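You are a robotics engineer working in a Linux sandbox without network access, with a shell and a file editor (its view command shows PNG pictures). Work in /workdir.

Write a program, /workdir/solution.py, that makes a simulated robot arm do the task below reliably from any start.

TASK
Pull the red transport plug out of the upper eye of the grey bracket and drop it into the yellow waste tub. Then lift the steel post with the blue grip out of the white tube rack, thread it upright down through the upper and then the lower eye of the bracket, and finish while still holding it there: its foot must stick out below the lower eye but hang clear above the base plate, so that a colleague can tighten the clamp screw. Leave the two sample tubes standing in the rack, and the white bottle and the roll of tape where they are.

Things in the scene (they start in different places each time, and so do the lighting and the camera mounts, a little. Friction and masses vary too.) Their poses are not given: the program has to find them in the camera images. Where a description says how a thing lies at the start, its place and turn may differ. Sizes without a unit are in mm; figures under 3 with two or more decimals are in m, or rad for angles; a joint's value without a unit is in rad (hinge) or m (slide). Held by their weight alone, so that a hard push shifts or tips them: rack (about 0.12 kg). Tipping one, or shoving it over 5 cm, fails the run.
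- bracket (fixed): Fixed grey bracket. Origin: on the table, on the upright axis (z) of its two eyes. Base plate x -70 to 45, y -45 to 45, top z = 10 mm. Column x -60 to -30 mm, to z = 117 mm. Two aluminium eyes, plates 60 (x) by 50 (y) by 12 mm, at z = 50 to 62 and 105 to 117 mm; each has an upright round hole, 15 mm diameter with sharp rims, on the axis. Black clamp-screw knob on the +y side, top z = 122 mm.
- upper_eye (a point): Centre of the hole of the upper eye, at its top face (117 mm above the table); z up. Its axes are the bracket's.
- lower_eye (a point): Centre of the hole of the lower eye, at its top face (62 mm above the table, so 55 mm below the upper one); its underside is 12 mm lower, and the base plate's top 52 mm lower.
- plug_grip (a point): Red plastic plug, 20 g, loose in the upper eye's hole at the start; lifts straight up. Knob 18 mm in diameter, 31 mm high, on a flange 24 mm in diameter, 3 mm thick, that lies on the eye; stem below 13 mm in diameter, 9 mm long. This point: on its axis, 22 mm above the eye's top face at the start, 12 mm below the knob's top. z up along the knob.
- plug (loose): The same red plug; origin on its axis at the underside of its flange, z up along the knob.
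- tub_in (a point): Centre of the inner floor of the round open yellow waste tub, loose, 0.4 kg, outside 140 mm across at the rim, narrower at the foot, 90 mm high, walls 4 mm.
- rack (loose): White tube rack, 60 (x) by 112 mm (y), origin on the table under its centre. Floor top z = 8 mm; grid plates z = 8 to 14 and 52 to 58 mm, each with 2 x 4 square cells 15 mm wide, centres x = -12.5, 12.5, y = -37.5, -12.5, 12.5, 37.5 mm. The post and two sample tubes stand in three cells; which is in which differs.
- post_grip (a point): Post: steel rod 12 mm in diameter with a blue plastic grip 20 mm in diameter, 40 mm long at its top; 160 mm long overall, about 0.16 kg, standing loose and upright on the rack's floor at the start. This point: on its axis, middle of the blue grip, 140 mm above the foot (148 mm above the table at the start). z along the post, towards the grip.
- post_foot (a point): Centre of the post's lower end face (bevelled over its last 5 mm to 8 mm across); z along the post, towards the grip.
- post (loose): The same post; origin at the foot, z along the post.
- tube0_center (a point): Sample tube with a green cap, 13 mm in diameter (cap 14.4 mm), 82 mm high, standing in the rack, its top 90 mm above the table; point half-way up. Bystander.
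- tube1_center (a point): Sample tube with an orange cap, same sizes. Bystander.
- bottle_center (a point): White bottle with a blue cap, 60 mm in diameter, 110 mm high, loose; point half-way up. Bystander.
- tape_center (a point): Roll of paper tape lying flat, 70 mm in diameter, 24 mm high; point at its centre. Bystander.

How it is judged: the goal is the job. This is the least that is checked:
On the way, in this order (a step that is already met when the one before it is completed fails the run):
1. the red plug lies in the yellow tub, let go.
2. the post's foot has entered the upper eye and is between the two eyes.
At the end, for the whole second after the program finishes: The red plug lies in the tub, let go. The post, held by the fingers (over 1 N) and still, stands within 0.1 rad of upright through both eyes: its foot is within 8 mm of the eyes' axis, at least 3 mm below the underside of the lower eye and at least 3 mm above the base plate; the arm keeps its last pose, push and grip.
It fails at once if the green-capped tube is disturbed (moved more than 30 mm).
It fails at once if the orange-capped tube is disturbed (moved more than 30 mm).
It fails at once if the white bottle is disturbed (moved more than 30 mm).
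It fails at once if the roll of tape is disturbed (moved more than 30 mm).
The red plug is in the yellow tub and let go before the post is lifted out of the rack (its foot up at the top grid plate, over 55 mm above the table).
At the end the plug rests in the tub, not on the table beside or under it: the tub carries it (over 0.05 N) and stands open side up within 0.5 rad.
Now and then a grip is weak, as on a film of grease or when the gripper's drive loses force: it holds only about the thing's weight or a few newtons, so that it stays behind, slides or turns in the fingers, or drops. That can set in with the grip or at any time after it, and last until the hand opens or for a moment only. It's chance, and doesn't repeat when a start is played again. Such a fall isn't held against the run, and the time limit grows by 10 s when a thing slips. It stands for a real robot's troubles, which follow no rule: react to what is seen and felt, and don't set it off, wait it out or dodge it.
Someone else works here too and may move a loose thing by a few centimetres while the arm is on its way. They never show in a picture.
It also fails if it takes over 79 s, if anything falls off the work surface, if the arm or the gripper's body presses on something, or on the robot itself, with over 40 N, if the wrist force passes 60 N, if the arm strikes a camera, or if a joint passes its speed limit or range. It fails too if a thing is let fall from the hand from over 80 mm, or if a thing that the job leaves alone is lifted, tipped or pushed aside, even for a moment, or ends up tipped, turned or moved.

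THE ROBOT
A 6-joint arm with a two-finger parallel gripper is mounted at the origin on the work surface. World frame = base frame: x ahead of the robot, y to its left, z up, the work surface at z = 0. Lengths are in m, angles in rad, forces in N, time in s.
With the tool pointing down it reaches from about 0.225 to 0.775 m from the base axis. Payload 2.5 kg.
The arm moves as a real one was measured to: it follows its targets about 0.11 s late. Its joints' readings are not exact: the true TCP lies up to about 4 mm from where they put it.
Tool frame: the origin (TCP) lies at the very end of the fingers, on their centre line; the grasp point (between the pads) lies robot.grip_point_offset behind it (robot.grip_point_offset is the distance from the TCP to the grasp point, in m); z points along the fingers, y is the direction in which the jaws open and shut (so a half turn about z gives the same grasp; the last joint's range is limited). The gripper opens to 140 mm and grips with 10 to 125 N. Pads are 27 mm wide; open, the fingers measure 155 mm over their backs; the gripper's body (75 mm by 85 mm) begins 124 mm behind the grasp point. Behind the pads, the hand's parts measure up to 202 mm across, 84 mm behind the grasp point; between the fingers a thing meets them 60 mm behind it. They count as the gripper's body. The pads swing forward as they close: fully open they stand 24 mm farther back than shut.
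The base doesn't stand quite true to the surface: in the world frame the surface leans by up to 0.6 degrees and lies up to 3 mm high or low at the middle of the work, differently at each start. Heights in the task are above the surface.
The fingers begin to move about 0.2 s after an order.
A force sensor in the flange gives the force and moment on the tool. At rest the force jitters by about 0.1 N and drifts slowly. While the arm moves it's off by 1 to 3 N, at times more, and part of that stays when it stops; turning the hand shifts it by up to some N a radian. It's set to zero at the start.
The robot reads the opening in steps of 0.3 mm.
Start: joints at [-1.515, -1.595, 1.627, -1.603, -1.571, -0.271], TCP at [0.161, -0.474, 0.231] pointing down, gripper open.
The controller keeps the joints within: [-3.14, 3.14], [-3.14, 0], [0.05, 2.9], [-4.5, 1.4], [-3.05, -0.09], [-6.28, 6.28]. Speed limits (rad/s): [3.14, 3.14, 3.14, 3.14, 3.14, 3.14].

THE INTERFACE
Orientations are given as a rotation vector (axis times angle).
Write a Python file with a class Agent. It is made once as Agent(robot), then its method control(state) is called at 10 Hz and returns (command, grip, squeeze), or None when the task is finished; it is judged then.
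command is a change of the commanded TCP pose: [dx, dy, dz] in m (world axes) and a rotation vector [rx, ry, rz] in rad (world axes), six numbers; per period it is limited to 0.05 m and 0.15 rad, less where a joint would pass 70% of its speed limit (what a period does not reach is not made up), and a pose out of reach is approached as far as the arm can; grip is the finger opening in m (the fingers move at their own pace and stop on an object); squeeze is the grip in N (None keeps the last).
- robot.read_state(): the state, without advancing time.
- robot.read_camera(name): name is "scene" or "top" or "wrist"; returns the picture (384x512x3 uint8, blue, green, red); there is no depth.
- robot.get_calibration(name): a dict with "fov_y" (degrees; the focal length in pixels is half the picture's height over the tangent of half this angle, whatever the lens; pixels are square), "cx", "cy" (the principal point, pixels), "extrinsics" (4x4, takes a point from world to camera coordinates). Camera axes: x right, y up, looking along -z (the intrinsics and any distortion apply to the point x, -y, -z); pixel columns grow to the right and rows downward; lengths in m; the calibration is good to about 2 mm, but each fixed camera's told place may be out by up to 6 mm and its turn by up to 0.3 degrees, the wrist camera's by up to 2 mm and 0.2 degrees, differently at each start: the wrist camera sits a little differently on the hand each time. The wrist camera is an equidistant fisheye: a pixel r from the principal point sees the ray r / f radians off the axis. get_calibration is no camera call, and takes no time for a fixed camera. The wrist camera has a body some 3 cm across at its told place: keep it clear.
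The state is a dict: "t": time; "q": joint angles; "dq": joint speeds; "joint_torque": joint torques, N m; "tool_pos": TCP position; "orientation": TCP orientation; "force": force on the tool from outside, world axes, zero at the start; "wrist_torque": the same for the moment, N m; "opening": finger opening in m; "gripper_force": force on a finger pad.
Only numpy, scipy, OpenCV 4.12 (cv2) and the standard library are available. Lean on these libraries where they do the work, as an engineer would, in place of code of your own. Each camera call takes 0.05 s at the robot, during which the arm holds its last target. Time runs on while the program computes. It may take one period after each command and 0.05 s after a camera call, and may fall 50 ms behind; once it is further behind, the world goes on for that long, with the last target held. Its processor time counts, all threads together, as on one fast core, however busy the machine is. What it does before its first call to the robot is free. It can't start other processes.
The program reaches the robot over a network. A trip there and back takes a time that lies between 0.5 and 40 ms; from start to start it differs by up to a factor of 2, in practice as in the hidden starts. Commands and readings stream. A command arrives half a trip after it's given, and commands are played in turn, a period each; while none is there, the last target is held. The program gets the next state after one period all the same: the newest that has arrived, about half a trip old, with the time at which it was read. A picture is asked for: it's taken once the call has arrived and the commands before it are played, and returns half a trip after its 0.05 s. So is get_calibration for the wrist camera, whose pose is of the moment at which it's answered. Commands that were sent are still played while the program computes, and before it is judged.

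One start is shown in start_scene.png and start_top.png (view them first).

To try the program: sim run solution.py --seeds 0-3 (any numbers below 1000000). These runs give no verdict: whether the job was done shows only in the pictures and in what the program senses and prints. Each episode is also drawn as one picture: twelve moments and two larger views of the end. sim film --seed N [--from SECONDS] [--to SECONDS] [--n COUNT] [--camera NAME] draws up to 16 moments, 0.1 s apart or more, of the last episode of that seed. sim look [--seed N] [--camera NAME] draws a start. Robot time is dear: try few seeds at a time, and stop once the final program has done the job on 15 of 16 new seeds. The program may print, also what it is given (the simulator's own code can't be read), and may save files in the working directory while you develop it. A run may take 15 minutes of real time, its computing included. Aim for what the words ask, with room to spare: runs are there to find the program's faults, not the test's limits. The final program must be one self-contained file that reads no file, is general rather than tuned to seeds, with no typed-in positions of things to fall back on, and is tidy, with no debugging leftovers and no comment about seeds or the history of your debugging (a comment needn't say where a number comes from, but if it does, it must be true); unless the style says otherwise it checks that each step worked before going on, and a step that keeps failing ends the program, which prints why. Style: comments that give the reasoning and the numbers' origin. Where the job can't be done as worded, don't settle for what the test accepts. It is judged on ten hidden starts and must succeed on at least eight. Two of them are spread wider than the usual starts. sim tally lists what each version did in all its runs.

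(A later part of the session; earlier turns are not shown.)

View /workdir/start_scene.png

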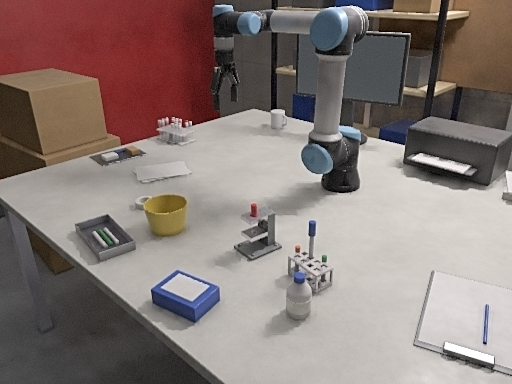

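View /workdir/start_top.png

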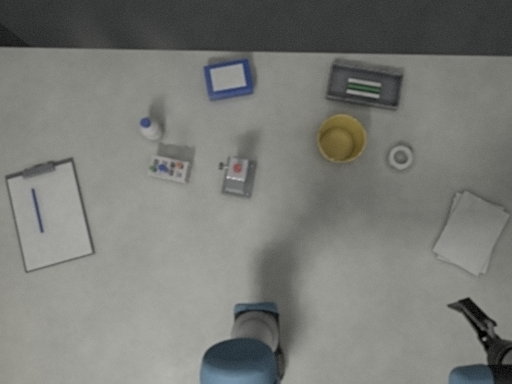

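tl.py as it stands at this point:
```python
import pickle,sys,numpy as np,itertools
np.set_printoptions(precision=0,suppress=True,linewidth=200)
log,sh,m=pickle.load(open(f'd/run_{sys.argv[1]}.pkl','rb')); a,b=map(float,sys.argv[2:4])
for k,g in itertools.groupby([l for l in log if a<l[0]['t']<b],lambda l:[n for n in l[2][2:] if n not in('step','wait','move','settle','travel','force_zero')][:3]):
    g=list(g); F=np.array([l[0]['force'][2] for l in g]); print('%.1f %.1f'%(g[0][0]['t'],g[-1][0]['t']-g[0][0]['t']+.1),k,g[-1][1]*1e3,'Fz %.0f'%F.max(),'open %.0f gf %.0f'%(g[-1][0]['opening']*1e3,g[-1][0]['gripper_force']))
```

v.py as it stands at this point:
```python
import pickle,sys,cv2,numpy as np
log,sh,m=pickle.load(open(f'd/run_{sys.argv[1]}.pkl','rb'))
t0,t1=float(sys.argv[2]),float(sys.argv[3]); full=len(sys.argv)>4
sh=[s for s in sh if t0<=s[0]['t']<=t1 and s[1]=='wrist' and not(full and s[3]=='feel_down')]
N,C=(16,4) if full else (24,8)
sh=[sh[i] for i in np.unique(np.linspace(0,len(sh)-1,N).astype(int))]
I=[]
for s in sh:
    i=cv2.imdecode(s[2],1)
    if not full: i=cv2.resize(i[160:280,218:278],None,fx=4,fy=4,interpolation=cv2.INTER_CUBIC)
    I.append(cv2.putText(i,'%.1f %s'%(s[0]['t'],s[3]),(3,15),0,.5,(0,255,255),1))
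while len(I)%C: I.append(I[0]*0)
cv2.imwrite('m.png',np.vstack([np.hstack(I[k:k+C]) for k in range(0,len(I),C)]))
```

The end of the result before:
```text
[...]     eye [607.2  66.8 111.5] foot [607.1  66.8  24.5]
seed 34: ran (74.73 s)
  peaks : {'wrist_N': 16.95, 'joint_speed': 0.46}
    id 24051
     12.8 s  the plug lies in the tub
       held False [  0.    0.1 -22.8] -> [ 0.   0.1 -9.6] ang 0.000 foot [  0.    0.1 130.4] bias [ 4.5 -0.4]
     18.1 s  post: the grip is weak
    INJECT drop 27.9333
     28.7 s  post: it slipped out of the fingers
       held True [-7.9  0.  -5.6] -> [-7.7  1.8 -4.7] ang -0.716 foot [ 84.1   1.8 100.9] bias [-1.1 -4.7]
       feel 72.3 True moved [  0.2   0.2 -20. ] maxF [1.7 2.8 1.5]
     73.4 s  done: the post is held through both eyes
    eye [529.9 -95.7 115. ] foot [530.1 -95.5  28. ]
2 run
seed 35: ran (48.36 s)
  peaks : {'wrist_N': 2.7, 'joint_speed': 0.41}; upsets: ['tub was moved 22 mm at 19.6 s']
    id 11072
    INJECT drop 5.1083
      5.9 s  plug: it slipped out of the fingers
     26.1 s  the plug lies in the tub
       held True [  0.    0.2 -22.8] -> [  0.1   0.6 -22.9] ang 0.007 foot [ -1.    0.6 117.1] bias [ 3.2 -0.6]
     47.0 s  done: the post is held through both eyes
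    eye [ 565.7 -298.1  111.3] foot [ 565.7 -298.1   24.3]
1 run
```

```bash
cd /workdir; python3 tl.py 1346 21 47;python3 tl.py 1346 60 73; python3 tl.py 2 21 50; python3 v.py 1346 21 72 f; sim film --seed 33 --from 21 --to 63 --n 16
```

View /workdir/m.png

```text
21.0 0.4 ['thread_post', 'thread_post', 'move_foot'] [566.  20. 278.] Fz 2 open 8 gf 0
21.4 0.8 ['search', 'open_fingers'] [566.  20. 278.] Fz 1 open 122 gf 0
22.2 1.6 ['search', 'look_down_on'] [490.  67. 320.] Fz 2 open 140 gf 0
23.9 2.0 ['take_lying_post', 'lay_post_in_the_open', 'locate'] [573.  54. 195.] Fz 2 open 60 gf 0
25.9 1.5 ['take_lying_post', 'lay_post_in_the_open'] [586.  27. 195.] Fz 1 open 60 gf 0
27.3 4.9 ['take_lying_post', 'lay_post_in_the_open', 'reach_down_to'] [586.  27.  10.] Fz 2 open 60 gf 0
32.2 0.6 ['take_lying_post', 'lay_post_in_the_open', 'close_fingers'] [586.  27.  10.] Fz 4 open 7 gf 50
32.8 0.8 ['search', 'open_fingers'] [586.  27.  10.] Fz 3 open 130 gf 0
33.6 3.4 ['search', 'look_down_on'] [489.  72. 320.] Fz 2 open 140 gf 0
37.0 2.0 ['take_lying_post', 'lay_post_in_the_open', 'locate'] [573.  55. 195.] Fz 1 open 60 gf 0
39.0 1.6 ['take_lying_post', 'lay_post_in_the_open'] [584.  27. 195.] Fz 1 open 60 gf 0
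40.5 4.9 ['take_lying_post', 'lay_post_in_the_open', 'reach_down_to'] [584.  27.  10.] Fz 1 open 60 gf 0
45.4 0.6 ['take_lying_post', 'lay_post_in_the_open', 'close_fingers'] [584.  27.  10.] Fz 3 open 7 gf 50
46.0 0.8 ['search', 'open_fingers'] [584.  27.  10.] Fz 3 open 130 gf 0
46.8 0.2 ['search', 'look_down_on'] [584.  27.  31.] Fz 0 open 140 gf 0
60.0 0.3 ['search', 'open_fingers'] [585.  18.   9.] Fz 1 open 133 gf 0
60.3 3.7 ['search', 'look_down_on'] [490.  65. 320.] Fz 2 open 140 gf 0
64.0 2.0 ['take_lying_post', 'lay_post_in_the_open', 'locate'] [577.  59. 195.] Fz 2 open 60 gf 0
66.0 1.8 ['take_lying_post', 'lay_post_in_the_open'] [577.  59. 195.] Fz 1 open 60 gf 0
67.8 3.2 ['take_lying_post', 'lay_post_in_the_open', 'reach_down_to'] [577.  59.  87.] Fz 51 open 60 gf 3
71.0 0.1 [] [577.  59.  87.] Fz 6 open 60 gf 3
21.0 0.5 ['thread_post', 'thread_post', 'move_foot'] [488.  54. 266.] Fz 1 open 8 gf 0
21.5 0.8 ['search', 'open_fingers'] [488.  54. 266.] Fz 0 open 122 gf 0
22.3 1.7 ['search', 'look_down_on'] [484. 103. 320.] Fz 1 open 140 gf 0
24.0 2.2 ['take_lying_post', 'lay_post_in_the_open', 'locate'] [461.   4. 195.] Fz 1 open 60 gf 0
26.2 1.3 ['take_lying_post', 'lay_post_in_the_open'] [461.   4. 195.] Fz 0 open 60 gf 0
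27.4 5.1 ['take_lying_post', 'lay_post_in_the_open', 'reach_down_to'] [461.   4.   0.] Fz 1 open 60 gf 0
32.5 0.5 ['take_lying_post', 'lay_post_in_the_open', 'close_fingers'] [461.   4.   0.] Fz 5 open 16 gf 52
33.0 2.5 ['take_lying_post', 'lay_post_in_the_open'] [330.   0. 220.] Fz 2 open 16 gf 51
35.5 3.5 ['take_lying_post', 'lay_post_in_the_open', 'descend'] [330.   0.   4.] Fz 18 open 16 gf 51
39.0 0.4 ['take_lying_post', 'lay_post_in_the_open', 'open_fingers'] [330.   0.   4.] Fz -0 open 39 gf 0
39.4 1.9 ['take_lying_post', 'locate', 'look_down_on'] [320. -85. 220.] Fz 2 open 60 gf 0
41.3 1.0 ['take_lying_post', 'locate'] [330.   2. 195.] Fz 1 open 60 gf 0
42.4 1.0 ['take_lying_post'] [330.  12.  90.] Fz 2 open 60 gf 0
43.3 0.3 ['take_lying_post', 'reach_down_to'] [330.  12.  90.] Fz -2 open 60 gf 0
43.6 2.9 ['take_lying_post', 'reach_down_to', 'descend'] [330.  12.  10.] Fz -0 open 60 gf 0
46.5 0.6 ['take_lying_post', 'grasp_post', 'close_fingers'] [330.  12.  10.] Fz 8 open 13 gf 99
47.1 1.9 ['take_lying_post'] [330.  12. 295.] Fz 5 open 13 gf 99
49.0 0.9 ['thread_post', 'thread_post', 'move_foot'] [488.  56. 280.] Fz -1 open 13 gf 99
49.9 0.2 ['thread_post', 'thread_post'] [488.  56. 280.] Fz -2 open 13 gf 99
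picture: /workdir/pics/part_1_33.png
```

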